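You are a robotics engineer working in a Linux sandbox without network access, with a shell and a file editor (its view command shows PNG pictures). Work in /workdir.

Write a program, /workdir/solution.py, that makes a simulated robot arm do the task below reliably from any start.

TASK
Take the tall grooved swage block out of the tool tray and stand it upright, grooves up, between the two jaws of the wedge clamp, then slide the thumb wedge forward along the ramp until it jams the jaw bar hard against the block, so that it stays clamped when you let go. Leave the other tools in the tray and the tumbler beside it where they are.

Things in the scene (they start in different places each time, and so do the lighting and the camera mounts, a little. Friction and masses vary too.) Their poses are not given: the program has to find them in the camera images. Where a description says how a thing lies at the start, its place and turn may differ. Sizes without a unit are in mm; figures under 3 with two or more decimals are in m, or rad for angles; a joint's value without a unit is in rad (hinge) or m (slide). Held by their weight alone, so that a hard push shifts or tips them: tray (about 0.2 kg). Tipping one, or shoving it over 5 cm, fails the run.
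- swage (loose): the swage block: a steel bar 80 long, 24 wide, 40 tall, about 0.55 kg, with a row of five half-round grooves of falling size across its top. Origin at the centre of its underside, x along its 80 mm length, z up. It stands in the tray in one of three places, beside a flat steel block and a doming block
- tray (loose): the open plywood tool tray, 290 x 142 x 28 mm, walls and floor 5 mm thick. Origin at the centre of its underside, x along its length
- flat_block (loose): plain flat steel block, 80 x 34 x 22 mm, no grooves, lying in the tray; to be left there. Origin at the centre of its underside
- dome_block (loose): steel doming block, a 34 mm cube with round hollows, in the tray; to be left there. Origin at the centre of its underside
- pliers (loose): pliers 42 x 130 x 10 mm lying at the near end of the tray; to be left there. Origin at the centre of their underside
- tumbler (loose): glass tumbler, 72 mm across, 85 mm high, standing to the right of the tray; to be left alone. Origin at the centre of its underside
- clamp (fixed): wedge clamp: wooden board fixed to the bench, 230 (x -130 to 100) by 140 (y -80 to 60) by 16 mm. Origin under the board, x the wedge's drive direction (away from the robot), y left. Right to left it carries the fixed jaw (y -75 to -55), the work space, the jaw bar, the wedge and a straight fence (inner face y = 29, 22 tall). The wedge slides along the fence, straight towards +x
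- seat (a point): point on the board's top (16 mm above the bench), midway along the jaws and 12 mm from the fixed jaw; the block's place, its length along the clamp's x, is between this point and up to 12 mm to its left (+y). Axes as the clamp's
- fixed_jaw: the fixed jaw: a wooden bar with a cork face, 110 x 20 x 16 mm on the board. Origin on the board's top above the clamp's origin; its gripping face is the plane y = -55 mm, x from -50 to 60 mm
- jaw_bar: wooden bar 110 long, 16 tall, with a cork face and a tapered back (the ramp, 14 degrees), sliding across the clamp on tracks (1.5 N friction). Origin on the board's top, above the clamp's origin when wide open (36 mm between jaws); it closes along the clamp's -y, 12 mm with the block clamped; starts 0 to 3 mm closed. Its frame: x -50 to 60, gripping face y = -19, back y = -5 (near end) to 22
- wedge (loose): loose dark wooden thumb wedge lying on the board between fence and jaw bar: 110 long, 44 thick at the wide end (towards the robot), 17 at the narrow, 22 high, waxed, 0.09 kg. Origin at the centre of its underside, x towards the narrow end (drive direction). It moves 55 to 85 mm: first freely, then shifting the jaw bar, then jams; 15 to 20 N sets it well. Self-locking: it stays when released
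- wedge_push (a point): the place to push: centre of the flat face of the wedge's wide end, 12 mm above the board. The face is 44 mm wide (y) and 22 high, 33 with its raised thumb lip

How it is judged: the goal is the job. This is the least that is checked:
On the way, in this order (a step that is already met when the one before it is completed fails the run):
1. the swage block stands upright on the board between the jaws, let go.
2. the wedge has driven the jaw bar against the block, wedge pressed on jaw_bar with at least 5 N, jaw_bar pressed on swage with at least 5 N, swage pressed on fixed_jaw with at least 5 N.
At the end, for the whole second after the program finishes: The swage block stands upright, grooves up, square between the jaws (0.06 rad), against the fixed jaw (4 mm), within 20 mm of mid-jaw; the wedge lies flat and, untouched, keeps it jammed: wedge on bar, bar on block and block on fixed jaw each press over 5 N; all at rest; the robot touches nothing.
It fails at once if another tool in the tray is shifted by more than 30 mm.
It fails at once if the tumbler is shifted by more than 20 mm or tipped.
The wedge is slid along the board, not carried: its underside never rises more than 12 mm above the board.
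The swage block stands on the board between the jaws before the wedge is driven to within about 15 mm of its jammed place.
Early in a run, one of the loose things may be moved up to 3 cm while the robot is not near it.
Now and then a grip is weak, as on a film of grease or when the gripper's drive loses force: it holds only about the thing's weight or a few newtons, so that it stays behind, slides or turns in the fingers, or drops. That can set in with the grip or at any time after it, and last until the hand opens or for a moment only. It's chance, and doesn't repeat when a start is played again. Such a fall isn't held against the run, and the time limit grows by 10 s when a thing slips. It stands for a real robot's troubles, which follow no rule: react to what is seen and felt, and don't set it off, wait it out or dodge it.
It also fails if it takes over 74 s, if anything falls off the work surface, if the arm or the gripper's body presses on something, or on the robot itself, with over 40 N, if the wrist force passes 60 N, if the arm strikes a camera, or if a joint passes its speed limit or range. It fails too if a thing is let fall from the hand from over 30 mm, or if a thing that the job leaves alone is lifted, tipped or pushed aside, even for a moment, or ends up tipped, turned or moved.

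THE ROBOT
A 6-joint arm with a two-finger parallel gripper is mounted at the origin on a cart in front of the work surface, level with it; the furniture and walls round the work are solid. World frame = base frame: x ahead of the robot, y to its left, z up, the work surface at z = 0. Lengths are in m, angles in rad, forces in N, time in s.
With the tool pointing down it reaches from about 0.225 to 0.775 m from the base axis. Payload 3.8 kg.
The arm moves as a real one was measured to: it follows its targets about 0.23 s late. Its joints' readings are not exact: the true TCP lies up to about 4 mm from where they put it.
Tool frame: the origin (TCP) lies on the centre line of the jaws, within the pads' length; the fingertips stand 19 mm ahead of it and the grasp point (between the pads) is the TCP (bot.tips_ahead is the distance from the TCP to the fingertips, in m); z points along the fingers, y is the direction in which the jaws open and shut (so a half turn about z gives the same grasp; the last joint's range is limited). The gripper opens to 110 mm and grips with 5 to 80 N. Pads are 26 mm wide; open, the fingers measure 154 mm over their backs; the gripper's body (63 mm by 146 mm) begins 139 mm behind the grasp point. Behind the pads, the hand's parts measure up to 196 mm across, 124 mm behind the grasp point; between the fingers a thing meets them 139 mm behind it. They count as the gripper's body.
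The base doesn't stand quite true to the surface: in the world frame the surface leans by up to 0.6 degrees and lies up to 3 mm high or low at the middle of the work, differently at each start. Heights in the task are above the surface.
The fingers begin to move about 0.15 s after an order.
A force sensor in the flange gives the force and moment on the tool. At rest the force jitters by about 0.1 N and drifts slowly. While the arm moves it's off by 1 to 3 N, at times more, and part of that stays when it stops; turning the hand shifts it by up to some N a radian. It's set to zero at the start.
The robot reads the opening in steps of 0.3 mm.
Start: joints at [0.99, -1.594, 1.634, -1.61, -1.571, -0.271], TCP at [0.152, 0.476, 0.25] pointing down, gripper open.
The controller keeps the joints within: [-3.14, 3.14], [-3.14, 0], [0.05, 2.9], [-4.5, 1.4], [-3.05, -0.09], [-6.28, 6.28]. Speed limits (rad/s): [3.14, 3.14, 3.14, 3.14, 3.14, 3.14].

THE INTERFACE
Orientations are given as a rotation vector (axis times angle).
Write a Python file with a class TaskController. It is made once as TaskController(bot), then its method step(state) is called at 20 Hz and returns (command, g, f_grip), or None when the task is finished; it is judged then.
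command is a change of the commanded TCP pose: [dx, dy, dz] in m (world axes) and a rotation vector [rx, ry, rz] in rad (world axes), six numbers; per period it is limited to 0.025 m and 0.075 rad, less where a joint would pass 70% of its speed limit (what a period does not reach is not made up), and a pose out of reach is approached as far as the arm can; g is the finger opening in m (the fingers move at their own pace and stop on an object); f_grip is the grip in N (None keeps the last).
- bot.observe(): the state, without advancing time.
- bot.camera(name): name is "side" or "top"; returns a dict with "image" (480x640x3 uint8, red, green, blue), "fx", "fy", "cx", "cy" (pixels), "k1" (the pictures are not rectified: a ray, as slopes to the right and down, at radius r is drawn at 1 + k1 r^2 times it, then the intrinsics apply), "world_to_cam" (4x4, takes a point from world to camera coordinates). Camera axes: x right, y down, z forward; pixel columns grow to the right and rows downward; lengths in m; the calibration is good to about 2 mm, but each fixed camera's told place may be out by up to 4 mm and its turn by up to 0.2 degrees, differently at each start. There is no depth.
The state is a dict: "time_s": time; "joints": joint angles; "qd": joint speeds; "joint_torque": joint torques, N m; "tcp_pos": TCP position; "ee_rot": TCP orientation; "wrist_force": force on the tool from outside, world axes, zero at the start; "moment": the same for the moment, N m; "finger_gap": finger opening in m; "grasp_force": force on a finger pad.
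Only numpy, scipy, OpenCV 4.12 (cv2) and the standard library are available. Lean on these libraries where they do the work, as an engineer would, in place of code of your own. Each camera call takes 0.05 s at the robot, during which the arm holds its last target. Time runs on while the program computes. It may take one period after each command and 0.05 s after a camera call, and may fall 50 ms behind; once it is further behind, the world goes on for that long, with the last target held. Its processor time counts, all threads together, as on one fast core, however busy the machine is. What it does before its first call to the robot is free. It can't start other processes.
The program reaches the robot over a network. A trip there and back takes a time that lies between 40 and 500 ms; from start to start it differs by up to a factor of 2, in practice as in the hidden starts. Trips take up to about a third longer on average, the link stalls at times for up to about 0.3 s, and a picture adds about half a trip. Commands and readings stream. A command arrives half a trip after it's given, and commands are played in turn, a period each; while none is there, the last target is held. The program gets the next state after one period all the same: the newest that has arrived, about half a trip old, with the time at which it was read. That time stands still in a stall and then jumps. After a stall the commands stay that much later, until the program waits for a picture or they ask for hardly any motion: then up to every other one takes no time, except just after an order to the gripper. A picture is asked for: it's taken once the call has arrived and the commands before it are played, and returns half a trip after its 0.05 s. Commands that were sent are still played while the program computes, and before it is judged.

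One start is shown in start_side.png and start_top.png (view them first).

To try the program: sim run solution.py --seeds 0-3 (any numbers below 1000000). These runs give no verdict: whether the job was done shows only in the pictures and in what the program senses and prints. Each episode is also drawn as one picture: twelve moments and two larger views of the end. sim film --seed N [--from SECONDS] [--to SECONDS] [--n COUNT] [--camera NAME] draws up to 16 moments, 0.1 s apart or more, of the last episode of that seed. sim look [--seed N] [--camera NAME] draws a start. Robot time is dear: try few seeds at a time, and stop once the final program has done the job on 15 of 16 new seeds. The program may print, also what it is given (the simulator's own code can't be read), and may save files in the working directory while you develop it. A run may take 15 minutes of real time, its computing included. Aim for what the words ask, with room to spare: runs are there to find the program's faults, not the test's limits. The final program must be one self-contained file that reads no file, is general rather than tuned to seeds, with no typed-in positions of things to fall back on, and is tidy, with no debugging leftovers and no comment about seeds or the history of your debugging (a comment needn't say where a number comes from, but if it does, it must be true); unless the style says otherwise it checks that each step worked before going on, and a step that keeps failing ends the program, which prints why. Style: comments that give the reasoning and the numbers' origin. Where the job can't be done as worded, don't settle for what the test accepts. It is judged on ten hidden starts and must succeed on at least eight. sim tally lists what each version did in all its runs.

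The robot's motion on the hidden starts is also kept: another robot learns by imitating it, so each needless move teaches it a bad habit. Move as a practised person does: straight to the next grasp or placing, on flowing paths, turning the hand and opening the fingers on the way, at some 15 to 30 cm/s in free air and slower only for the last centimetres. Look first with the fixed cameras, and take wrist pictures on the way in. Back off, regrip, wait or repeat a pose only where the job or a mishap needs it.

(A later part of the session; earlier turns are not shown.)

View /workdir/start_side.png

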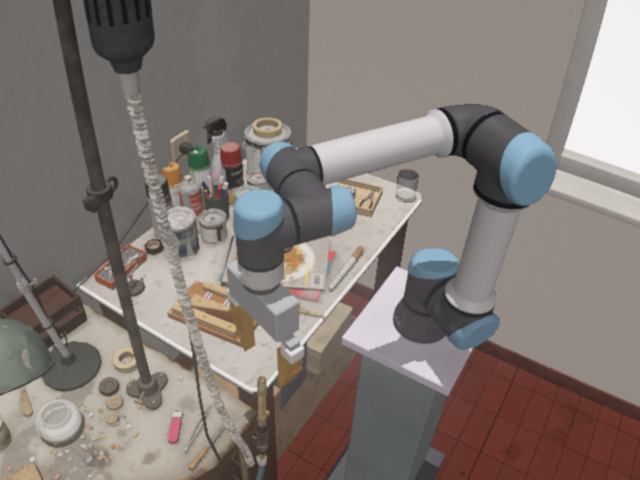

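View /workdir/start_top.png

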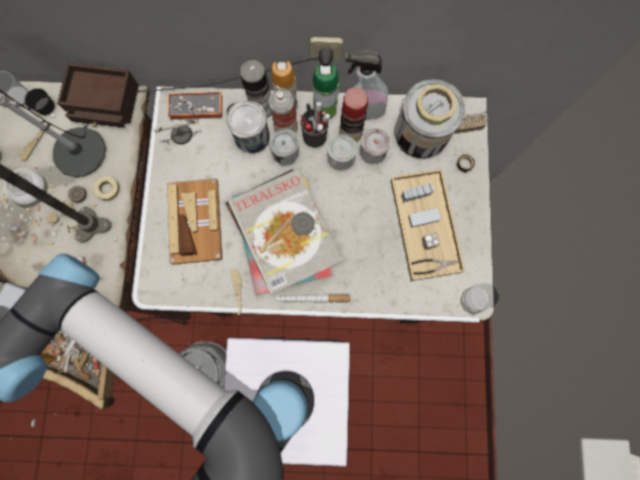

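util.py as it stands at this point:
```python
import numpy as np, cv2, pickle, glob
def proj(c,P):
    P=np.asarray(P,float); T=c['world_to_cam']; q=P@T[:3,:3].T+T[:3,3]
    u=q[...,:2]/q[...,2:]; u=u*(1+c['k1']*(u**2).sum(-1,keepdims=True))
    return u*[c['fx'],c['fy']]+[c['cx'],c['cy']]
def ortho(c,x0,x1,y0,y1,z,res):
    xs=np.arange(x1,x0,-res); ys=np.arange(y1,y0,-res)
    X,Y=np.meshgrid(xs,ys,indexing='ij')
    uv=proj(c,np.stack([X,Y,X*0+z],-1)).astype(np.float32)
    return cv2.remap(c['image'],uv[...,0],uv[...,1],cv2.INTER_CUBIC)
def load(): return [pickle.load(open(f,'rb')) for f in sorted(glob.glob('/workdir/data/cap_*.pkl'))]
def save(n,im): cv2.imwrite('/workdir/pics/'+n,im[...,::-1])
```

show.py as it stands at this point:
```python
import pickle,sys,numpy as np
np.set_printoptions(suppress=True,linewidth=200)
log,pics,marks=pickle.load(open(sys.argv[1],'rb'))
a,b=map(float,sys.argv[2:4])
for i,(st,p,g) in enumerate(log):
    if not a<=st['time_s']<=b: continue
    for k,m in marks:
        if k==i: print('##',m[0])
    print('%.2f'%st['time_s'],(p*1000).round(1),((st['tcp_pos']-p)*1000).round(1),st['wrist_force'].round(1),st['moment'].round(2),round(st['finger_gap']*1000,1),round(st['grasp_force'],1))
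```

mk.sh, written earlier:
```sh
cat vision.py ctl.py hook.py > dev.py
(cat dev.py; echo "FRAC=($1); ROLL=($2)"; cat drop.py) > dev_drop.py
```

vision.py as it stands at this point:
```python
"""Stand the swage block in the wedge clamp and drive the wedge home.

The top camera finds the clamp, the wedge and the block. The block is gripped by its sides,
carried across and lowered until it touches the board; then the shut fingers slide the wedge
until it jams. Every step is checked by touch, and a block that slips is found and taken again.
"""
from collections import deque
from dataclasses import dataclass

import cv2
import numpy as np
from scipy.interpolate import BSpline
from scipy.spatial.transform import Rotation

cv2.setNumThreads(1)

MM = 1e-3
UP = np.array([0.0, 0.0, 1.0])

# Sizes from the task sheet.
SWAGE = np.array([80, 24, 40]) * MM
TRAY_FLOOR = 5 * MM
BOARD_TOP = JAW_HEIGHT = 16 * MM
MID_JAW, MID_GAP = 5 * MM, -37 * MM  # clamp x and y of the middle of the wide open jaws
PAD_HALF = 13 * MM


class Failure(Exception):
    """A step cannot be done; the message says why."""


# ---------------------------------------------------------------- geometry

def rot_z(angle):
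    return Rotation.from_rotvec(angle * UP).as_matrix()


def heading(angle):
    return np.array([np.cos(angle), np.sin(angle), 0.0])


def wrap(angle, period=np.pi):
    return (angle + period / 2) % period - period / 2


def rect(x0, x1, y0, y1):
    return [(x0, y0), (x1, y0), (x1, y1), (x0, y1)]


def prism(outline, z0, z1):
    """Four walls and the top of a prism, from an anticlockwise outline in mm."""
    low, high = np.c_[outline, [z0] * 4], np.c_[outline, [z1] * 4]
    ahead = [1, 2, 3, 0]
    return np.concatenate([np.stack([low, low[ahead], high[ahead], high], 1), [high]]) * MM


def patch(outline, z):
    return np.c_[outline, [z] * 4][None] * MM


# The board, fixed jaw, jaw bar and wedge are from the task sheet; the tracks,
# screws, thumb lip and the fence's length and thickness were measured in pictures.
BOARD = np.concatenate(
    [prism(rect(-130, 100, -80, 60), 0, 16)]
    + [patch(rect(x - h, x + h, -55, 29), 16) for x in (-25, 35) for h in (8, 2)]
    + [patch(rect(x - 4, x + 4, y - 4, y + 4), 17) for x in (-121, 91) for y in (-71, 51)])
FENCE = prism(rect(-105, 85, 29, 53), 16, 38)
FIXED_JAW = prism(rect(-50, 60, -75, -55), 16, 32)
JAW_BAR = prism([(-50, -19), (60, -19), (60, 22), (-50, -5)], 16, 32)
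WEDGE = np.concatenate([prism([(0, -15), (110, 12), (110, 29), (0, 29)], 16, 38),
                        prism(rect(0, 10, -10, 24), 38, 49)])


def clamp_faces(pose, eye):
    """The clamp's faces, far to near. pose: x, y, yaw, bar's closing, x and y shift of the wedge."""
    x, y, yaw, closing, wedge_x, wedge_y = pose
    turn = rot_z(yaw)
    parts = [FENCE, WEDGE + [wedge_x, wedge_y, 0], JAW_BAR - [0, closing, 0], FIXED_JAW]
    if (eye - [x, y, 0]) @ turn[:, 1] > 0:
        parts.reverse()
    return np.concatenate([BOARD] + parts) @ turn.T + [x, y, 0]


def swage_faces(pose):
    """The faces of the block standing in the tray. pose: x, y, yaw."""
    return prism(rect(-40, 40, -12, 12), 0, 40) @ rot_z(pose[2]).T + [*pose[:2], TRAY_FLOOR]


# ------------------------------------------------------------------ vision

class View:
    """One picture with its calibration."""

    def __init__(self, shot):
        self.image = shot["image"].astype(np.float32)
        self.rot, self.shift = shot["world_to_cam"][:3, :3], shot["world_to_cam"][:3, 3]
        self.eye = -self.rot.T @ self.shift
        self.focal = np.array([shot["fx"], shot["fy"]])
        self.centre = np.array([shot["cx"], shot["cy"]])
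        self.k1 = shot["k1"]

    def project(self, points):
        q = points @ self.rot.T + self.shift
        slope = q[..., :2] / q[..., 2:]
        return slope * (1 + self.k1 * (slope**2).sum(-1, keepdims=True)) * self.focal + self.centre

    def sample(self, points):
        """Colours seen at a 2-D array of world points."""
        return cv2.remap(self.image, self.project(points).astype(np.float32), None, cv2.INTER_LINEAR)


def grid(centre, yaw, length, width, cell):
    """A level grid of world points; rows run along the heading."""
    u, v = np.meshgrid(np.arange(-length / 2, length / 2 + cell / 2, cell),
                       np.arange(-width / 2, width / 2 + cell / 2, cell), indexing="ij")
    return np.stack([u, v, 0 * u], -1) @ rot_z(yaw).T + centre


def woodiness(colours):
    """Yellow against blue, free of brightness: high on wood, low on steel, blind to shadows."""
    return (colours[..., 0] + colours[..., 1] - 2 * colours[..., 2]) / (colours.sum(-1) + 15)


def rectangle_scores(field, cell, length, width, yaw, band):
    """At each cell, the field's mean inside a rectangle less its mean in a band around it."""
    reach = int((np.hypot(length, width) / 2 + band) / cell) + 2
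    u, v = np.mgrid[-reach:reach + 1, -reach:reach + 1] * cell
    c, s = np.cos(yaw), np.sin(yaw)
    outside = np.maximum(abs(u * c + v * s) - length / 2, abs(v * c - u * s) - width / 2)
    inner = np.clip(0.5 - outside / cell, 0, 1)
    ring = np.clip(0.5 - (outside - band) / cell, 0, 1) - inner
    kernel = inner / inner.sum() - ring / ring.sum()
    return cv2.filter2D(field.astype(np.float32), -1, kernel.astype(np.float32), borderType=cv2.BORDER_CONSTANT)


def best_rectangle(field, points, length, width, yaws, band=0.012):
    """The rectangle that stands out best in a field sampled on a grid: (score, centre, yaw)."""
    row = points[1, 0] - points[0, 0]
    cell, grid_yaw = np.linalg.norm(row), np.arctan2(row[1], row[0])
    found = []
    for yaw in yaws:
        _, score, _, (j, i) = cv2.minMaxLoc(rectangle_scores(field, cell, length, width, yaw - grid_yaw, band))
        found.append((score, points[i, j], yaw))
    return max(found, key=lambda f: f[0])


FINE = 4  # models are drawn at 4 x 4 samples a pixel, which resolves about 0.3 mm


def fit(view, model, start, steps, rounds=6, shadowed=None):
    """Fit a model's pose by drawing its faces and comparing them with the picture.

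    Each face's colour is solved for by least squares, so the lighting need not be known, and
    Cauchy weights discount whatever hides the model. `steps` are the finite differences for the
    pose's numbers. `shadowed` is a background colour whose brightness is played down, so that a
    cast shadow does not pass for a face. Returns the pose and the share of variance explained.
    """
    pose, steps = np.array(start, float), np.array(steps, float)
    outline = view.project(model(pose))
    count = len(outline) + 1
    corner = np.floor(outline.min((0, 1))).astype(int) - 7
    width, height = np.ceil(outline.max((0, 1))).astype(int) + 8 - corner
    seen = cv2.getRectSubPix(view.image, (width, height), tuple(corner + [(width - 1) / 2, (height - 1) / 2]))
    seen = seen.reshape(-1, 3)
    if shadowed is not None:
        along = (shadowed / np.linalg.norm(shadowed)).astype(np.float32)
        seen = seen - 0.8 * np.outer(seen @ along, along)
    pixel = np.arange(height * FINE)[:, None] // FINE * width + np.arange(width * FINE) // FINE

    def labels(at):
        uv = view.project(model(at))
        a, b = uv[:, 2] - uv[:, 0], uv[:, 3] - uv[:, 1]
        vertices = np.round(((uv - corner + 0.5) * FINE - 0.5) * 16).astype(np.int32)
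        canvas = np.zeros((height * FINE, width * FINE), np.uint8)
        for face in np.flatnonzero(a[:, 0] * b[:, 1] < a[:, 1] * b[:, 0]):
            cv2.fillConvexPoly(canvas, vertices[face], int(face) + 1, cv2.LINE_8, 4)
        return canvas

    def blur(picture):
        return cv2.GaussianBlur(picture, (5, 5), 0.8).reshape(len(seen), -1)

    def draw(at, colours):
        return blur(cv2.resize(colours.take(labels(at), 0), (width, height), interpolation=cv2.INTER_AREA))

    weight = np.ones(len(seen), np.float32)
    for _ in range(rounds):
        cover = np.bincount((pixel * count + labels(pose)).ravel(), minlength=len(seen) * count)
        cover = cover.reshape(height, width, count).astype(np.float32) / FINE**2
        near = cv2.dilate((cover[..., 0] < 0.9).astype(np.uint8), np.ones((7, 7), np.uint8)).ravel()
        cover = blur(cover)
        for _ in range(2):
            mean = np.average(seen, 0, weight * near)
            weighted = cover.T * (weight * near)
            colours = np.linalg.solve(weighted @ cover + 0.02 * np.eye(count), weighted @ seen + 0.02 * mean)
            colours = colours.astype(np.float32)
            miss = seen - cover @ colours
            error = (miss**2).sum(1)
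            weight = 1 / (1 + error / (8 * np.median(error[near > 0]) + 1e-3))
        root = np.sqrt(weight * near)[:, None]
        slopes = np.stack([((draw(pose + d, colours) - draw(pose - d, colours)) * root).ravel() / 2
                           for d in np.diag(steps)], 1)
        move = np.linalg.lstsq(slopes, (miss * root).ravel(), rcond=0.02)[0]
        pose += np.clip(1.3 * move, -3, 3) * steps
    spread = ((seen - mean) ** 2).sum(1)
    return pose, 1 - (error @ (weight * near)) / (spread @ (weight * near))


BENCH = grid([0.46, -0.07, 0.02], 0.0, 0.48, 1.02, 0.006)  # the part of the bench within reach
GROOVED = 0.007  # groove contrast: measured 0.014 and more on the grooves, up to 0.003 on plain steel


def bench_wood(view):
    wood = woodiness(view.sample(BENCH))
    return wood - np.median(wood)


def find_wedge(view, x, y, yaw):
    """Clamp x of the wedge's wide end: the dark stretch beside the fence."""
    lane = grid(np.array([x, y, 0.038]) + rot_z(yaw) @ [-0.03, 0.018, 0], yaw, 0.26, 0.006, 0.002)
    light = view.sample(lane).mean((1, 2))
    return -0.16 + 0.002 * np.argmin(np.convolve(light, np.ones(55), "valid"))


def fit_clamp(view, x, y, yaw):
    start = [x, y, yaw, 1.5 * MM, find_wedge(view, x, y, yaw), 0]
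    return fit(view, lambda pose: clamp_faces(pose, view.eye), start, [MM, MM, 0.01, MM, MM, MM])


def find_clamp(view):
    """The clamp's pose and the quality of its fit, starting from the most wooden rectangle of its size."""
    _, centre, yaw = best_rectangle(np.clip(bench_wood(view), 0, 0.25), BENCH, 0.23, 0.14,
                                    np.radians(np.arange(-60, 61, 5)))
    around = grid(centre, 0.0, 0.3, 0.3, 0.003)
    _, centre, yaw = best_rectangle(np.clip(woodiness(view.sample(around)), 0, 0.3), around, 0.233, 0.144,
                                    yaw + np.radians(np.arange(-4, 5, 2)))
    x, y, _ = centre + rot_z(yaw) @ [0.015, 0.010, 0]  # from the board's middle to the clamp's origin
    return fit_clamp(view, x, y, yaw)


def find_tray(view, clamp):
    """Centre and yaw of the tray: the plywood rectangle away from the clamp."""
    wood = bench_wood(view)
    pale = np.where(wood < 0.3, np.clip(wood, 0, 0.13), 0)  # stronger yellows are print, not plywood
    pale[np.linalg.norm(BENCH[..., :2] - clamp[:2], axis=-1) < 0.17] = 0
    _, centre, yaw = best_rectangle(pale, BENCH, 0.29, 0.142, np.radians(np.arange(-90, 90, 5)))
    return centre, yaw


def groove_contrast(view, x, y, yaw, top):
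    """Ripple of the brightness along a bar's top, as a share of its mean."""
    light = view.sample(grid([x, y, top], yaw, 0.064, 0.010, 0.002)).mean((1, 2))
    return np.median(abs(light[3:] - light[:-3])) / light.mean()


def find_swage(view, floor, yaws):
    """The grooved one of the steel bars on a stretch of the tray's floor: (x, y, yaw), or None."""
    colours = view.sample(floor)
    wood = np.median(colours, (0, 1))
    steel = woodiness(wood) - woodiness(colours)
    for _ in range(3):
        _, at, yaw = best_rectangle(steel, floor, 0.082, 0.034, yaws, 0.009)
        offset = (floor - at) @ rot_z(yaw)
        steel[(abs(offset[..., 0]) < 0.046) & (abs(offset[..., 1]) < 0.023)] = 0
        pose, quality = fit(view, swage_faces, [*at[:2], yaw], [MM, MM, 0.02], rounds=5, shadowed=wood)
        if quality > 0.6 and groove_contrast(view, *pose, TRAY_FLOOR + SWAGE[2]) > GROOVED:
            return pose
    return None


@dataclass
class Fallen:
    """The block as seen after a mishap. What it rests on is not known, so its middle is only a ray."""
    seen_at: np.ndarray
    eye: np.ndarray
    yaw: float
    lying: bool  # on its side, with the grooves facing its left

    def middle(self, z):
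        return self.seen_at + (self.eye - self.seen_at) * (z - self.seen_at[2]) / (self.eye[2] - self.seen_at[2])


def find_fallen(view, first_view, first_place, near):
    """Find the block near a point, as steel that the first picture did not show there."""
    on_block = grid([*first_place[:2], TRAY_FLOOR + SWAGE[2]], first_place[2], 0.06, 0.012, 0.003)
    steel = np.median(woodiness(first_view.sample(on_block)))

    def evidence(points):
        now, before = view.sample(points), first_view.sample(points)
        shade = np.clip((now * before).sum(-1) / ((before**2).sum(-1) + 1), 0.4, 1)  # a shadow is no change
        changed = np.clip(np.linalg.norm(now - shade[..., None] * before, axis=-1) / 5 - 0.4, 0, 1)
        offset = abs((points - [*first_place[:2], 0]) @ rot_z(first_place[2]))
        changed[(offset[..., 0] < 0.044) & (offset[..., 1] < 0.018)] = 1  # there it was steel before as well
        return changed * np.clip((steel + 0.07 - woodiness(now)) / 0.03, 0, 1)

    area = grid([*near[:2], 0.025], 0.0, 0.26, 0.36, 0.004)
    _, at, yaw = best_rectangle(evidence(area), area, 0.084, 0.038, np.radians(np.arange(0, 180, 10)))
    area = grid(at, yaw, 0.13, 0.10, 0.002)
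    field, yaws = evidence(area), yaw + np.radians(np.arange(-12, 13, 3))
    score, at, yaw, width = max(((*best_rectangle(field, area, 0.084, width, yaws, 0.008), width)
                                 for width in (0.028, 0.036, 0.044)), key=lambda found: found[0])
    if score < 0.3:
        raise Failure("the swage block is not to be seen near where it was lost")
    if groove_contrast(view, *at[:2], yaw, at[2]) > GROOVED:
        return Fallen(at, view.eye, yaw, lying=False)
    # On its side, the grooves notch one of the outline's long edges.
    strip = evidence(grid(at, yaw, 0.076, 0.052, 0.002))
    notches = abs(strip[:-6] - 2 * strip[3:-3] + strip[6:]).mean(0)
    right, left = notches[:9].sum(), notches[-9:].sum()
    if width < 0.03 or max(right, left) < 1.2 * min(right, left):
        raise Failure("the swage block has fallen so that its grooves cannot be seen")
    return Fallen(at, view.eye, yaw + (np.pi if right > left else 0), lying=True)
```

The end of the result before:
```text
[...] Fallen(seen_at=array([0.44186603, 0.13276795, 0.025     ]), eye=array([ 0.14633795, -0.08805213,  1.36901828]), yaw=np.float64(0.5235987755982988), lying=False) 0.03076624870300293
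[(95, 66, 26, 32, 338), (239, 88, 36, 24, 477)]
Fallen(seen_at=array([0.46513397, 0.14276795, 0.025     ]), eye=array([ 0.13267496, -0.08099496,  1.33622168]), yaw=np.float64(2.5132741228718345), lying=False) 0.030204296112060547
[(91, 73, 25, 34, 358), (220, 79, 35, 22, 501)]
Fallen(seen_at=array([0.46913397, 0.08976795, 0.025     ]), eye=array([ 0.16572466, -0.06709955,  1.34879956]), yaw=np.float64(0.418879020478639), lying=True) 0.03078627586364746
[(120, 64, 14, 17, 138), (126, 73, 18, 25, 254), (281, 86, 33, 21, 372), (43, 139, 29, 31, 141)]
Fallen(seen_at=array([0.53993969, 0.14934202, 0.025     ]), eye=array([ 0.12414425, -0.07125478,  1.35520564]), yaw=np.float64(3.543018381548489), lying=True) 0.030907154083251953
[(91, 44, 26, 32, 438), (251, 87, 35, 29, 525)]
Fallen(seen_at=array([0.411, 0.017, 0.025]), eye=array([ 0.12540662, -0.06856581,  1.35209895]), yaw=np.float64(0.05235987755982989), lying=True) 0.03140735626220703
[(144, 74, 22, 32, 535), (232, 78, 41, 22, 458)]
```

```bash
cd /workdir; mv data/run_* old/; sh mk.sh 0.0,.1 0,.2
mkf(){ (cat dev.py; echo "_B3=TaskController
class TaskController(_B3):
$2") > $1; }
mkf f1.py "    def survey(s):
        b=super().survey(); s.clamp[1]+=.009; return b"
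mkf f2.py "    def survey(s):
        b=super().survey(); s.clamp[1]-=.009; return b"
mkf f3.py "    def take(s,h,**k):
        if not s.retries: h.taken_at=moved(h.taken_at,.011*UP)
        return (yield from super().take(h,**k))"
mkf f4.py "    def take(s,h,**k):
        if not s.retries: h.taken_at=h.taken_at+[0,0,0.001,0,.35]
        return (yield from super().take(h,**k))"
F="grep -v -e seen -e close -e lift -e again -e wedge.\[ -e drawn -e push -e away -e run$"
sim run f1.py --seeds 32 | $F; sim run f2.py --seeds 33| $F; sim run f3.py --seeds 34| $F; sim run f4.py --seeds 35| $F; sim run dev_drop.py --seeds 36-37| $F; sh mk.sh 0.8,1 0,.2;  sim run dev_drop.py --seeds 38-40| $F
```

```text
seed 32: ran (56.6 s, 0.32 s of it while the program computed)
  peaks (forces smoothed over 0.04 s; joint_speed as a share of its limit): {'wrist_N': 54.24, 'joint_speed': 0.5}
  printed:
    5.62 gripped 0.021924 29.996621527652678
    8.47 down
    9.82 touch 15.8 12.4
    9.87 touch 15.5 18.1
    9.92 HUNT 1
    11.47 touch 15.8 10.9
    11.52 HUNT -1
    13.62 touch 15.9 4.8
    13.67 release False
    16.32 FOUND [0.444 0.276 0.025] 0.12 False [0.449 0.246 0.073]
    16.32 seated? -0.0043 -0.0487 -0.02
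    23.25 TOP True 46.0
    23.85 BLOCKED
    28.65 gripped 0.086913 33.77805482614349
    31.45 FOUND [0.445 0.272 0.025] 0.12 False [0.44  0.244 0.046]
    31.45 seated? -0.0041 -0.0521 -0.02
    37.67 TOP True 46.9
    38.27 BLOCKED
    43.32 gripped 0.077778 31.795281984641406
    44.17 down
    47.02 touch -2.8 5.0
    47.07 release True
    50.67 jam 14.7
    51.02 set -6.8
    51.62 jam 7.5
    51.97 set 10.8
    53.97 done 16.5 41.2
    Stopped: the wedge stopped 41 mm short of its place, under 16 N
    /workdir/data/run_15299567777.pkl
seed 33: ran (20.87 s, 0.31 s of it while the program computed)
  peaks (forces smoothed over 0.04 s; joint_speed as a share of its limit): {'wrist_N': 18.8, 'joint_speed': 0.49}
  printed:
    5.75 gripped 0.021924 30.054581500589848
    8.65 down
    9.90 touch 15.8 5.0
    10.05 touch 14.7 13.5
    10.10 HUNT 1
    12.90 touch -0.4 5.8
    12.95 release True
    17.85 jam 8.5
    18.20 set 16.1
    18.20 done 16.1 -3.0
    Clamped: the wedge was set with 16 N.
    /workdir/data/run_15326045097.pkl
seed 34: ran (21.42 s, 0.35 s of it while the program computed)
  peaks (forces smoothed over 0.04 s; joint_speed as a share of its limit): {'wrist_N': 21.21, 'joint_speed': 0.4}
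  printed:
    5.47 gripped 0.020619 29.893127479590476
    8.42 down
    8.67 touch 27.6 4.9
    8.72 touch 26.9 19.1
    8.76 HUNT 1
    11.47 touch 13.3 8.5
    11.52 HUNT -1
    13.17 touch 13.2 6.2
    13.22 release True
    18.42 jam 7.2
    18.77 set 18.0
    18.77 done 18.0 -5.2
    Clamped: the wedge was set with 18 N.
    /workdir/data/run_15348587730.pkl
seed 35: ran (25.45 s, 0.33 s of it while the program computed)
  peaks (forces smoothed over 0.04 s; joint_speed as a share of its limit): {'wrist_N': 24.92, 'joint_speed': 0.34}
  printed:
    11.19 gripped 0.021924 29.969838504333136
    14.13 down
    15.99 touch 14.1 5.7
    16.24 touch 12.5 12.6
    16.29 HUNT 1
    17.64 touch 13.2 6.7
    17.69 release True
    22.44 jam 9.9
    22.79 set 19.5
    22.79 done 19.5 -0.2
    Clamped: the wedge was set with 19 N.
    /workdir/data/run_15380129281.pkl
seed 36: ran (33.75 s, 0.32 s of it while the program computed)
  peaks (forces smoothed over 0.04 s; joint_speed as a share of its limit): {'wrist_N': 26.04, 'joint_speed': 0.31}
  printed:
    6.12 gripped 0.021924 30.004514765282693
    6.53 FORCED 0.0 -0.04
    6.78 WEAK 0.0
    6.97 LOST [ 0.47263751 -0.3548173   0.097022  ]
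    10.93 FOUND [ 0.463 -0.388  0.025] 0.93 False [ 0.473 -0.385  0.097]
    10.93 seated? -0.1202 -0.6599 0.76
    17.76 TOP True 46.0
    19.81 gripped 0.021924 29.97185245156288
    22.96 down
    25.61 touch 0.5 12.4
    25.66 release True
    30.76 jam 10.4
    31.11 set 19.8
    31.11 done 19.8 -5.7
    Clamped: the wedge was set with 20 N.
    /workdir/data/run_15410536825.pkl
seed 37: ran (21.94 s, 0.31 s of it while the program computed)
  peaks (forces smoothed over 0.04 s; joint_speed as a share of its limit): {'wrist_N': 18.67, 'joint_speed': 0.36}
  printed:
    5.75 gripped 0.021924 34.54854609299446
    6.26 WEAK 0.0
    6.26 LOST [ 0.41588198 -0.33815807  0.0664787 ]
    6.26 REGRIP
    6.26 FORCED 0.04 0.1
    8.31 gripped 0.021663 30.00098578196571
    11.45 down
    14.25 touch -5.7 9.4
    14.31 release True
    18.55 jam 7.8
    18.91 set 15.2
    19.30 done 16.2 0.9
    Clamped: the wedge was set with 16 N.
    /workdir/data/run_15408597256.pkl
seed 38: ran (13.59 s, 0.31 s of it while the program computed)
  peaks (forces smoothed over 0.04 s; joint_speed as a share of its limit): {'wrist_N': 6.59, 'joint_speed': 0.46}
  printed:
    5.80 gripped 0.021924 29.97296633690743
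    8.40 FORCED 0.86 -0.0
    8.75 WEAK 0.0
    8.84 down
    8.99 touch 37.7 -0.1
    9.05 release False
    /workdir/data/run_15428738080.pkl
seed 39: ran (28.22 s, 0.29 s of it while the program computed)
  peaks (forces smoothed over 0.04 s; joint_speed as a share of its limit): {'wrist_N': 24.43, 'joint_speed': 0.32}
  printed:
    5.88 gripped 0.022185 33.54843674227595
    8.53 FORCED 0.87 -0.08
    8.78 WEAK 0.25446739979088306
    9.03 LOST [0.5081218  0.28129684 0.10214805]
    11.53 FOUND [0.526 0.281 0.025] 0.47 False [0.508 0.251 0.102]
    11.53 seated? 0.0153 -0.0565 0.33
    15.47 TOP True 76.0
    17.52 gripped 0.021924 34.37581026926637
    18.57 down
    20.77 touch 4.4 10.3
    20.82 release True
    25.07 jam 9.7
    25.43 set 20.0
    25.43 done 20.0 1.3
    Clamped: the wedge was set with 20 N.
    /workdir/data/run_15438517127.pkl
seed 40: ran (35.89 s, 0.29 s of it while the program computed)
  peaks (forces smoothed over 0.04 s; joint_speed as a share of its limit): {'wrist_N': 14.44, 'joint_speed': 0.51}
  printed:
    5.51 gripped 0.021924 29.985199113921226
    8.00 FORCED 0.83 0.09
    8.21 WEAK 14.106860160827637
    8.41 down
    8.56 touch 30.7 -0.1
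    8.60 release False
    11.46 FOUND [0.499 0.284 0.025] 3.19 True [0.514 0.25  0.087]
    11.46 seated? -0.0152 -0.0382 -0.01
    16.77 TOP True 44.6
    19.23 gripped 0.075429 73.74841357581317
    24.52 down
    25.88 touch 15.5 7.4
    25.98 touch 14.9 13.7
    26.02 HUNT 1
    27.02 touch 15.9 4.7
    27.07 release True
    Stopped: the wedge ran past the place where it should jam on the block
    /workdir/data/run_15449645531.pkl
```

```bash
cd /workdir; cat > v.py <<'E'
from util import *
import sys
def crop(c,p,h=50,k=4):
    u,v=proj(c,p).astype(int); im=cv2.copyMakeBorder(c['image'],200,200,200,200,0)
    o=cv2.resize(im[v+200-h:v+200+h,u+200-h:u+200+h],None,fx=k,fy=k,interpolation=cv2.INTER_CUBIC); return o
R=[]
for f in sys.argv[1:]:
    log,pics,marks=pickle.load(open('data/run_%s.pkl'%f,'rb'))
    at=np.r_[marks[0][1][1][:2],.02]-[0,.02,0]
    L=[crop(p[1],at,36,6) for p in [pics[2]]+pics[3:][-3:]]; L+=[L[0]*0]*(4-len(L)); R.append(np.hstack(L))
save('a.png',np.vstack(R))
E
python3 v.py 15299567777 15428738080 15449645531 15380129281; python3 show.py data/run_15299567777.pkl 9.7 13.9
```

View /workdir/pics/a.png

```text
9.72 [447.9 282.3  70. ] [-0.4 -0.1  3.8] [-2.9  2.  -5.6] [ 0.01 -0.09 -0.03] 21.9 30.0
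9.77 [447.9 282.3  69.3] [-0.4 -0.1  3.8] [-3.1  1.7 -5.4] [ 0.01 -0.08 -0.02] 21.9 30.0
## touch
9.82 [447.9 282.3  72.8] [-0.2 -0.1  0. ] [-5.4  0.3  6.9] [-0.51  0.92 -0.  ] 21.9 30.0
## touch
9.87 [447.9 282.3  72.5] [ 0.1 -0.   0. ] [-6.8  0.1 12.6] [-0.66  1.33 -0.  ] 21.9 30.0
## HUNT
9.92 [447.9 282.3  74.3] [ 0.3  0.1 -2. ] [-8.5 -0.1 18.4] [-0.73  1.91  0.01] 21.9 30.0
9.97 [447.9 282.3  74.3] [ 0.4  0.2 -2.2] [-9.5 -0.2 21.3] [-0.73  2.19  0.02] 21.9 30.0
10.02 [447.9 282.3  74.3] [ 0.4  0.2 -2. ] [-7.5  1.  15.1] [-0.5   1.56 -0.  ] 21.9 30.0
10.07 [447.9 282.3  74.3] [ 0.3  0.2 -1.9] [-4.8  2.2  7.8] [-0.04  0.7  -0.01] 21.9 30.0
10.12 [447.9 282.3  74.3] [ 0.2  0.2 -1.6] [-2.9  3.   1. ] [ 0.29 -0.05 -0.01] 21.9 30.0
10.17 [447.9 282.3  74.3] [ 0.1  0.1 -1.4] [-1.9  3.  -3.7] [ 0.12 -0.22 -0.04] 21.9 30.0
10.22 [447.9 282.3  74.3] [-0.2 -0.  -1.3] [-2.5  2.1 -5.9] [ 0.   -0.06 -0.04] 21.9 30.0
10.27 [447.8 282.9  74.3] [-0.2 -0.7 -1.1] [-2.6  2.3 -5.8] [-0.01 -0.06 -0.04] 21.9 30.0
10.32 [447.7 283.6  74.3] [-0.2 -1.4 -1. ] [-2.6  2.6 -5.6] [-0.01 -0.08 -0.03] 21.9 30.0
10.37 [447.7 284.2  74.3] [-0.1 -2.  -0.8] [-2.6  2.5 -5.7] [ 0.   -0.08 -0.04] 21.9 30.0
10.42 [447.6 284.9  74.3] [ 0.  -2.7 -0.7] [-2.5  2.6 -5.6] [-0.02 -0.09 -0.05] 21.9 30.0
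10.47 [447.5 285.5  74.3] [ 0.1 -3.2 -0.6] [-2.4  2.1 -5.7] [-0.02 -0.08 -0.03] 21.9 30.0
10.52 [447.4 286.1  74.3] [ 0.1 -3.6 -0.6] [-2.   2.2 -6. ] [-0.02 -0.09 -0.03] 21.9 30.0
10.57 [447.3 286.8  74.3] [ 0.2 -3.8 -0.6] [-2.2  2.1 -6.5] [-0.02 -0.1  -0.04] 21.9 30.0
10.62 [447.2 287.4  74.3] [ 0.2 -4.  -0.5] [-2.2  1.9 -6.5] [-0.01 -0.1  -0.03] 21.9 30.0
10.67 [447.1 287.9  74.3] [ 0.2 -4.  -0.5] [-2.6  1.9 -6.7] [-0.01 -0.11 -0.03] 21.9 30.0
10.72 [447.  288.5  74.3] [ 0.2 -4.  -0.5] [-2.3  1.7 -6.5] [-0.02 -0.1  -0.04] 21.9 30.0
10.77 [446.9 289.1  74.3] [ 0.2 -4.  -0.5] [-2.3  1.3 -6. ] [-0.   -0.09 -0.02] 21.9 30.0
10.82 [446.9 289.1  74.3] [ 0.1 -3.4 -0.5] [-2.3  1.2 -6. ] [ 0.01 -0.09 -0.02] 21.9 30.0
10.87 [446.9 289.1  74.3] [ 0.  -2.8 -0.5] [-2.1  1.2 -6.1] [ 0.   -0.09 -0.02] 21.9 30.0
10.92 [446.9 289.1  74.3] [-0.1 -2.2 -0.5] [-2.3  1.1 -5.9] [ 0.   -0.09 -0.02] 21.9 30.0
10.97 [446.9 289.1  74.3] [-0.1 -1.7 -0.5] [-2.6  1.5 -6. ] [ 0.03 -0.07 -0.01] 21.9 30.0
11.02 [446.9 289.1  74.3] [-0.2 -1.2 -0.5] [-2.6  1.7 -6. ] [ 0.02 -0.08 -0.01] 21.9 30.0
11.07 [446.9 289.1  74.3] [-0.3 -0.9 -0.5] [-2.2  1.8 -6.1] [ 0.02 -0.09 -0.02] 21.9 30.0
11.12 [446.9 289.1  73.6] [-0.3 -0.6  0.2] [-2.4  1.7 -6. ] [ 0.01 -0.09 -0.02] 21.9 30.0
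11.17 [446.9 289.1  73. ] [-0.3 -0.5  0.8] [-2.6  1.4 -5.9] [ 0.02 -0.09 -0.02] 21.9 30.0
11.22 [446.9 289.1  72.3] [-0.3 -0.4  1.5] [-2.5  1.5 -5.8] [ 0.02 -0.09 -0.  ] 21.9 30.0
11.27 [446.9 289.1  71.7] [-0.3 -0.3  2.1] [-2.4  1.2 -5.6] [ 0.01 -0.06 -0.01] 21.9 30.0
11.32 [446.9 289.1  71. ] [-0.3 -0.2  2.6] [-2.5  1.6 -5.4] [ 0.   -0.08 -0.02] 21.9 30.0
11.37 [446.9 289.1  70.4] [-0.3 -0.2  3. ] [-3.   1.4 -5.5] [-0.   -0.08 -0.02] 21.9 30.0
11.42 [446.9 289.1  69.7] [-0.4 -0.2  3.3] [-2.9  1.7 -5.2] [-0.01 -0.12 -0.03] 21.9 30.0
## touch
11.47 [446.9 289.1  72.8] [-0.2 -0.1  0. ] [-5.5  0.6  5.3] [-0.4   0.86 -0.02] 21.9 30.0
## HUNT
11.52 [446.9 289.1  74.6] [-0. -0. -2.] [-6.5  0.3  9.7] [-0.56  1.19 -0.01] 21.9 30.0
11.57 [446.9 289.1  74.6] [ 0.2  0.  -2.2] [-7.4 -0.5 15.1] [-0.76  1.63 -0.01] 21.9 30.0
11.62 [446.9 289.1  74.6] [ 0.3  0.1 -2.4] [-8.4 -0.7 18. ] [-0.8   1.89  0.01] 21.9 30.0
11.67 [446.9 289.1  74.6] [ 0.3  0.1 -2.2] [-5.9  0.6 10.2] [-0.46  1.11 -0.03] 21.9 30.0
11.72 [446.9 289.1  74.6] [ 0.2  0.1 -2. ] [-2.6  2.2  1.3] [ 0.03  0.05 -0.04] 21.9 30.0
11.77 [446.9 289.1  74.6] [ 0.   0.  -1.7] [-2.   1.8 -4.6] [ 0.03 -0.18 -0.01] 21.9 30.0
11.82 [446.9 289.1  74.6] [-0.3 -0.1 -1.6] [-2.7  1.5 -6.1] [-0.03 -0.06 -0.02] 21.9 30.0
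11.87 [447.  288.4  74.6] [-0.4  0.5 -1.3] [-2.7  1.7 -6.2] [-0.01 -0.09 -0.03] 21.9 30.0
11.92 [447.1 287.8  74.6] [-0.5  1.2 -1.1] [-2.6  1.6 -6.2] [-0.02 -0.1  -0.02] 21.9 30.0
11.97 [447.2 287.1  74.6] [-0.6  1.8 -0.9] [-2.6  1.7 -6.4] [-0.01 -0.1  -0.02] 21.9 30.0
12.02 [447.3 286.5  74.6] [-0.7  2.4 -0.7] [-2.6  1.8 -6.2] [ 0.01 -0.1  -0.02] 21.9 30.0
12.07 [447.4 285.9  74.6] [-0.8  2.9 -0.7] [-2.7  1.8 -6.4] [ 0.03 -0.08 -0.03] 21.9 30.0
12.12 [447.5 285.2  74.6] [-0.9  3.3 -0.6] [-2.9  2.  -5.8] [ 0.02 -0.08 -0.02] 21.9 30.0
12.17 [447.6 284.6  74.6] [-0.9  3.6 -0.6] [-2.6  1.9 -5.8] [ 0.01 -0.08 -0.02] 21.9 30.0
12.22 [447.7 283.9  74.6] [-1.   3.8 -0.5] [-2.8  1.6 -5.8] [ 0.02 -0.09 -0.02] 21.9 30.0
12.27 [447.8 283.3  74.6] [-1.   3.9 -0.5] [-2.7  1.6 -5.8] [ 0.02 -0.09 -0.02] 21.9 30.0
12.32 [447.9 282.7  74.6] [-1.   3.9 -0.5] [-3.   1.5 -6.2] [ 0.   -0.08 -0.03] 21.9 30.0
12.37 [448.  282.1  74.6] [-1.   3.9 -0.5] [-2.8  2.2 -6.3] [ 0.   -0.09 -0.04] 21.9 30.0
12.42 [448.1 281.5  74.6] [-1.   3.9 -0.5] [-2.8  2.4 -6.2] [ 0.   -0.1  -0.04] 21.9 30.0
12.47 [448.1 280.9  74.6] [-1.   3.9 -0.5] [-2.8  2.6 -6.4] [-0.01 -0.11 -0.04] 21.9 30.0
12.52 [448.2 280.3  74.6] [-1.   3.9 -0.5] [-2.8  2.4 -6.1] [ 0.   -0.11 -0.05] 21.9 30.0
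12.57 [448.3 279.7  74.6] [-1.   3.9 -0.5] [-2.8  2.5 -6.4] [-0.01 -0.1  -0.05] 21.9 30.0
12.62 [448.4 279.1  74.6] [-1.   3.9 -0.5] [-3.   2.5 -6.3] [ 0.01 -0.1  -0.03] 21.9 30.0
12.67 [448.5 278.5  74.6] [-1.   3.9 -0.5] [-2.5  2.6 -6.1] [ 0.01 -0.09 -0.04] 21.9 30.0
12.72 [448.6 277.9  74.6] [-1.   3.9 -0.5] [-2.6  2.6 -6.2] [-0.01 -0.09 -0.04] 21.9 30.0
12.77 [448.7 277.3  74.6] [-1.   3.9 -0.5] [-2.3  3.  -5.9] [ 0.01 -0.09 -0.06] 21.9 30.0
12.82 [448.8 276.7  74.6] [-1.   3.9 -0.5] [-1.9  3.1 -6.1] [ 0.   -0.1  -0.07] 21.9 30.0
12.87 [448.9 276.1  74.6] [-1.   3.9 -0.5] [-2.   2.7 -6. ] [-0.01 -0.09 -0.05] 21.9 30.0
12.92 [448.9 275.5  74.6] [-1.   3.9 -0.5] [-2.1  2.7 -6.2] [-0.01 -0.09 -0.05] 21.9 30.0
12.97 [448.9 275.5  74.6] [-0.9  3.3 -0.5] [-2.1  2.6 -6. ] [-0.01 -0.09 -0.05] 21.9 30.0
13.02 [448.9 275.5  74.6] [-0.8  2.7 -0.5] [-2.6  2.6 -6. ] [ 0.   -0.1  -0.05] 21.9 30.0
13.07 [448.9 275.5  74.6] [-0.7  2.1 -0.5] [-2.2  2.5 -5.7] [-0.   -0.09 -0.04] 21.9 30.0
13.12 [448.9 275.5  74.6] [-0.6  1.5 -0.5] [-1.9  2.2 -5.9] [-0.02 -0.09 -0.04] 21.9 30.0
13.17 [448.9 275.5  74.6] [-0.5  1.  -0.5] [-2.1  2.1 -5.7] [-0.03 -0.08 -0.04] 21.9 30.0
13.22 [448.9 275.5  74.6] [-0.5  0.7 -0.5] [-2.   2.2 -6. ] [-0.02 -0.09 -0.04] 21.9 30.0
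13.27 [448.9 275.5  74. ] [-0.5  0.4  0.2] [-2.1  2.3 -6.2] [-0.01 -0.1  -0.04] 21.9 30.0
13.32 [448.9 275.5  73.3] [-0.4  0.2  0.8] [-2.2  2.4 -6.4] [-0.03 -0.1  -0.03] 21.9 30.0
13.37 [448.9 275.5  72.7] [-0.4  0.1  1.5] [-2.   2.5 -6.1] [-0.01 -0.1  -0.05] 21.9 30.0
13.42 [448.9 275.5  72. ] [-0.4  0.   2.1] [-2.2  2.8 -6.1] [-0.   -0.08 -0.05] 21.9 30.0
13.47 [448.9 275.5  71.4] [-0.4 -0.   2.6] [-2.3  2.6 -6.3] [-0.01 -0.1  -0.05] 21.9 30.0
13.52 [448.9 275.5  70.7] [-0.4 -0.   3. ] [-2.5  2.6 -6.1] [-0.   -0.09 -0.05] 21.9 30.0
13.57 [448.9 275.5  70.1] [-0.4 -0.1  3.3] [-2.8  2.5 -6.1] [-0.01 -0.1  -0.03] 21.9 30.0
## touch
13.62 [448.9 275.5  72.9] [-0.4 -0.1  0. ] [-3.4  1.9 -0.8] [-0.28  0.21 -0.04] 21.9 30.0
## release
13.67 [448.9 275.5  72.9] [-0.2 -0.1 -0.2] [-5.4  1.   5.7] [-0.47  0.87 -0.02] 21.9 30.0
13.72 [448.9 275.5  72.9] [ 0.1 -0.  -0.4] [-7.   0.1 11.1] [-0.61  1.35 -0.01] 21.9 30.0
13.77 [448.9 275.5  72.9] [ 0.2  0.  -0.6] [-8.1  0.4 13.8] [-0.6   1.66  0.01] 21.9 30.0
13.82 [448.9 275.5  72.9] [ 0.2  0.1 -0.5] [-6.6  0.8  9.6] [-0.43  1.25  0.01] 21.9 30.0
13.87 [448.9 275.5  72.9] [ 0.1  0.1 -0.4] [-5.2  1.9  5.2] [-0.17  0.72 -0.01] 21.9 30.0
```

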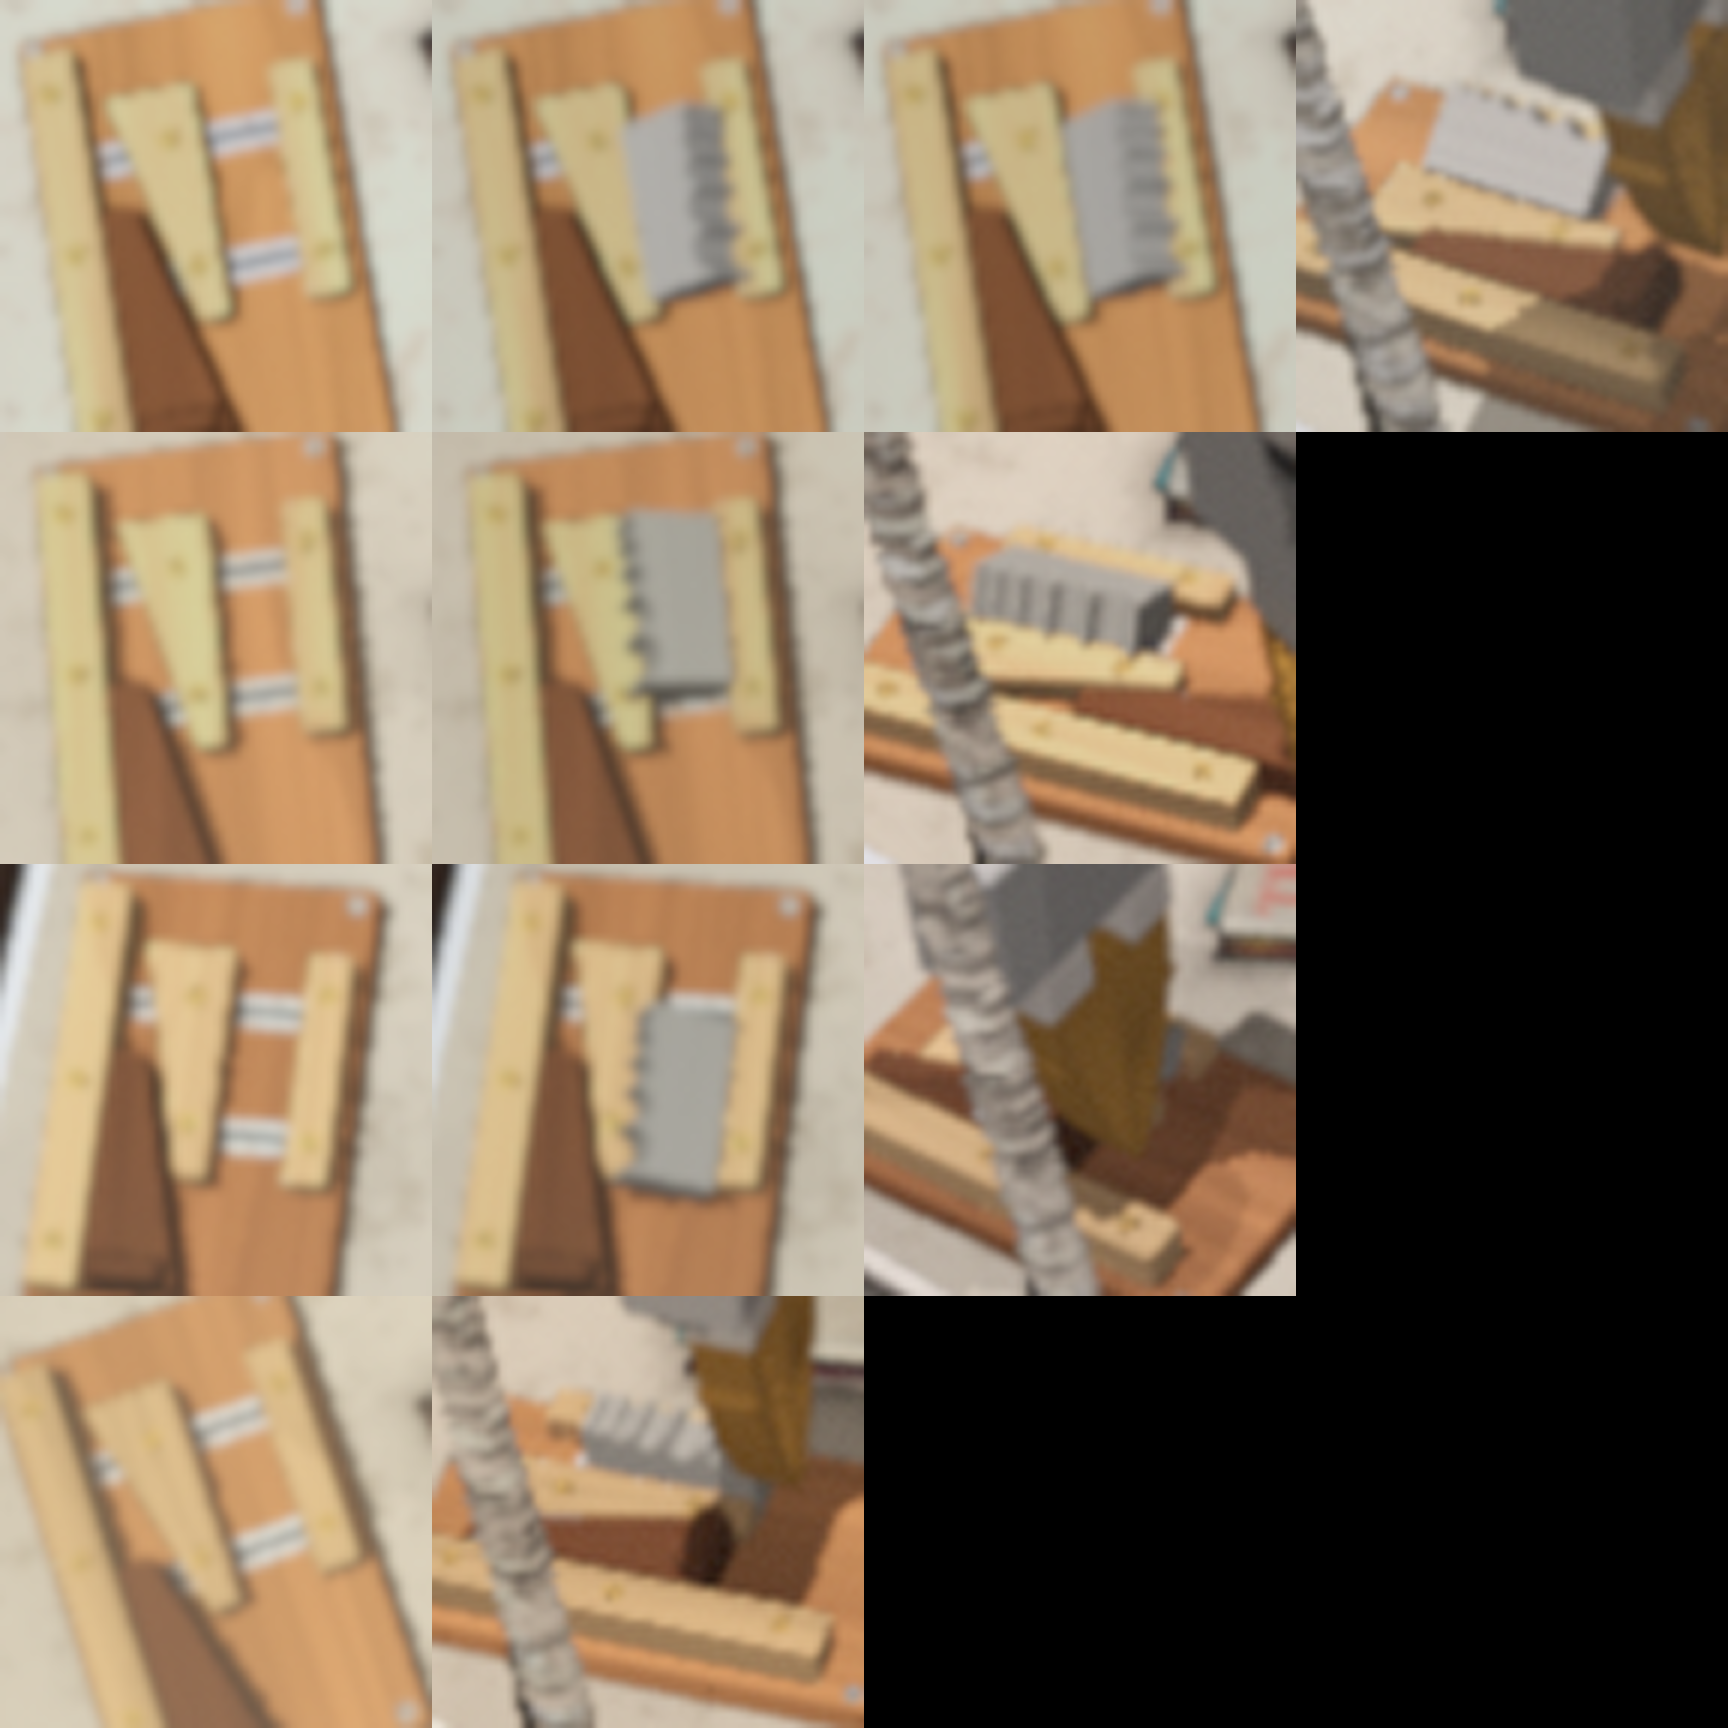

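```bash
cd /workdir; python3 - <<'E'
def rep(a,b):
    global s
    assert s.count(a)==1,a
    s=s.replace(a,b)
def between(a,b,new):
    global s
    i=s.index(a); j=s.index(b,i) if b else len(s); s=s[:i]+new+s[j:]
s=open('vision.py').read()
rep("        return changed * np.clip((steel + 0.07 - woodiness(now)) / 0.03, 0, 1)","""        grey_below = np.maximum(steel + 0.07, woodiness(before) - 0.05)  # against wood, a tinge does not matter
        return changed * np.clip((grey_below - woodiness(now)) / 0.03, 0, 1)""")
between("    if groove_contrast(view, *at[:2], yaw, at[2]) > GROOVED:",None,'''    # Unless it stands upright, the grooves notch one of the outline's long edges.
    strip = evidence(grid(at, yaw, 0.076, 0.056, 0.002))
    notches = abs(strip[:-6] - 2 * strip[3:-3] + strip[6:]).mean(0)
    right, left = notches[:10].sum(), notches[-10:].sum()
    grooves_seen = groove_contrast(view, *at[:2], yaw, at[2]) > GROOVED
    if DBG: print(round(score,2),width,round(right,2),round(left,2),groove_contrast(view, *at[:2], yaw, at[2]).round(4))
    if not grooves_seen and (width < 0.033 or max(right, left) < 1.2 * min(right, left)):
        raise Failure("the swage block has fallen so that its grooves cannot be seen")
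    return Fallen(at, view.eye, yaw + (np.pi if right > left else 0), not grooves_seen, width)
''')
rep("for width in (0.028, 0.036, 0.044))","for width in (0.028, 0.034, 0.040, 0.046))")
rep('''    yaw: float
    lying: bool  # on its side, with the grooves facing its left
''','''    yaw: float  # if it is not upright, its grooves face its left
    lying: bool  # a plain side is up
    width: float  # of its outline: 28 to 34 mm if upright
''')
open('vision.py','w').write(s)
E
cat > t5.py <<'E'
exec(open('vision.py').read()); DBG=True
import glob,pickle,time
for f in sorted(glob.glob('old/run_150*')+glob.glob('data/run_*')):
    log,pics,marks=pickle.load(open(f,'rb')); M={m[0]:m for k,m in marks}
    for n,c,st,k in pics[3:]:
        if n!='top': continue
        near=[m[-1] for kk,m in marks if m[0]=='FOUND' and kk==k] or [np.r_[M['seen'][1][:2],0]-[0,.05,0]]
        try: b=find_fallen(View(c),View(pics[0][1]),M['seen'][2],near[0])
        except Failure as e: print(f,e); continue
        cl=M['seen'][1]; print('   ',f,b.seen_at.round(3),round(b.yaw,2),b.lying,((b.middle(.044)-np.r_[cl[:2],0])@rot_z(cl[2])).round(4))
E
python3 t5.py
```

```text
0.76 0.046 2.66 0.23 0.0113
    data/run_15299567777.pkl [0.442 0.276 0.025] 3.26 False [-0.0049 -0.0394  0.044 ]
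0.75 0.046 1.66 0.9 0.0079
    data/run_15299567777.pkl [0.445 0.272 0.025] 3.32 False [-0.0029 -0.0437  0.044 ]
0.88 0.034 0.39 0.56 0.0335
    data/run_15410536825.pkl [ 0.461 -0.388  0.025] 0.93 False [-0.1227 -0.6599  0.044 ]
0.8 0.046 1.38 1.0 0.0012
    data/run_15428738080.pkl [0.51  0.278 0.025] 3.39 True [ 0.0139 -0.0372  0.044 ]
0.77 0.034 0.36 1.62 0.0296
    data/run_15438517127.pkl [0.536 0.286 0.025] 0.52 False [ 0.0253 -0.0533  0.044 ]
0.78 0.046 2.11 1.82 0.0009
data/run_15449645531.pkl the swage block has fallen so that its grooves cannot be seen
0.78 0.028 1.37 0.69 0.0488
    old/run_15039556113.pkl [0.442 0.133 0.025] 3.67 False [-0.0112 -0.1843  0.044 ]
0.79 0.028 1.64 1.0 0.0414
    old/run_15043667273.pkl [0.465 0.143 0.025] 5.65 False [-0.0139 -0.1827  0.044 ]
0.81 0.04 0.9 2.51 0.0018
    old/run_15046110274.pkl [0.468 0.09  0.025] 0.47 True [-1.000e-04 -2.076e-01  4.400e-02]
0.87 0.046 2.68 1.13 0.0008
    old/run_15071089621.pkl [0.54  0.149 0.025] 3.54 True [-0.0366 -0.1294  0.044 ]
0.78 0.046 0.37 2.72 0.0005
    old/run_15074484142.pkl [0.411 0.017 0.025] 0.05 True [-0.1423 -0.2441  0.044 ]
```

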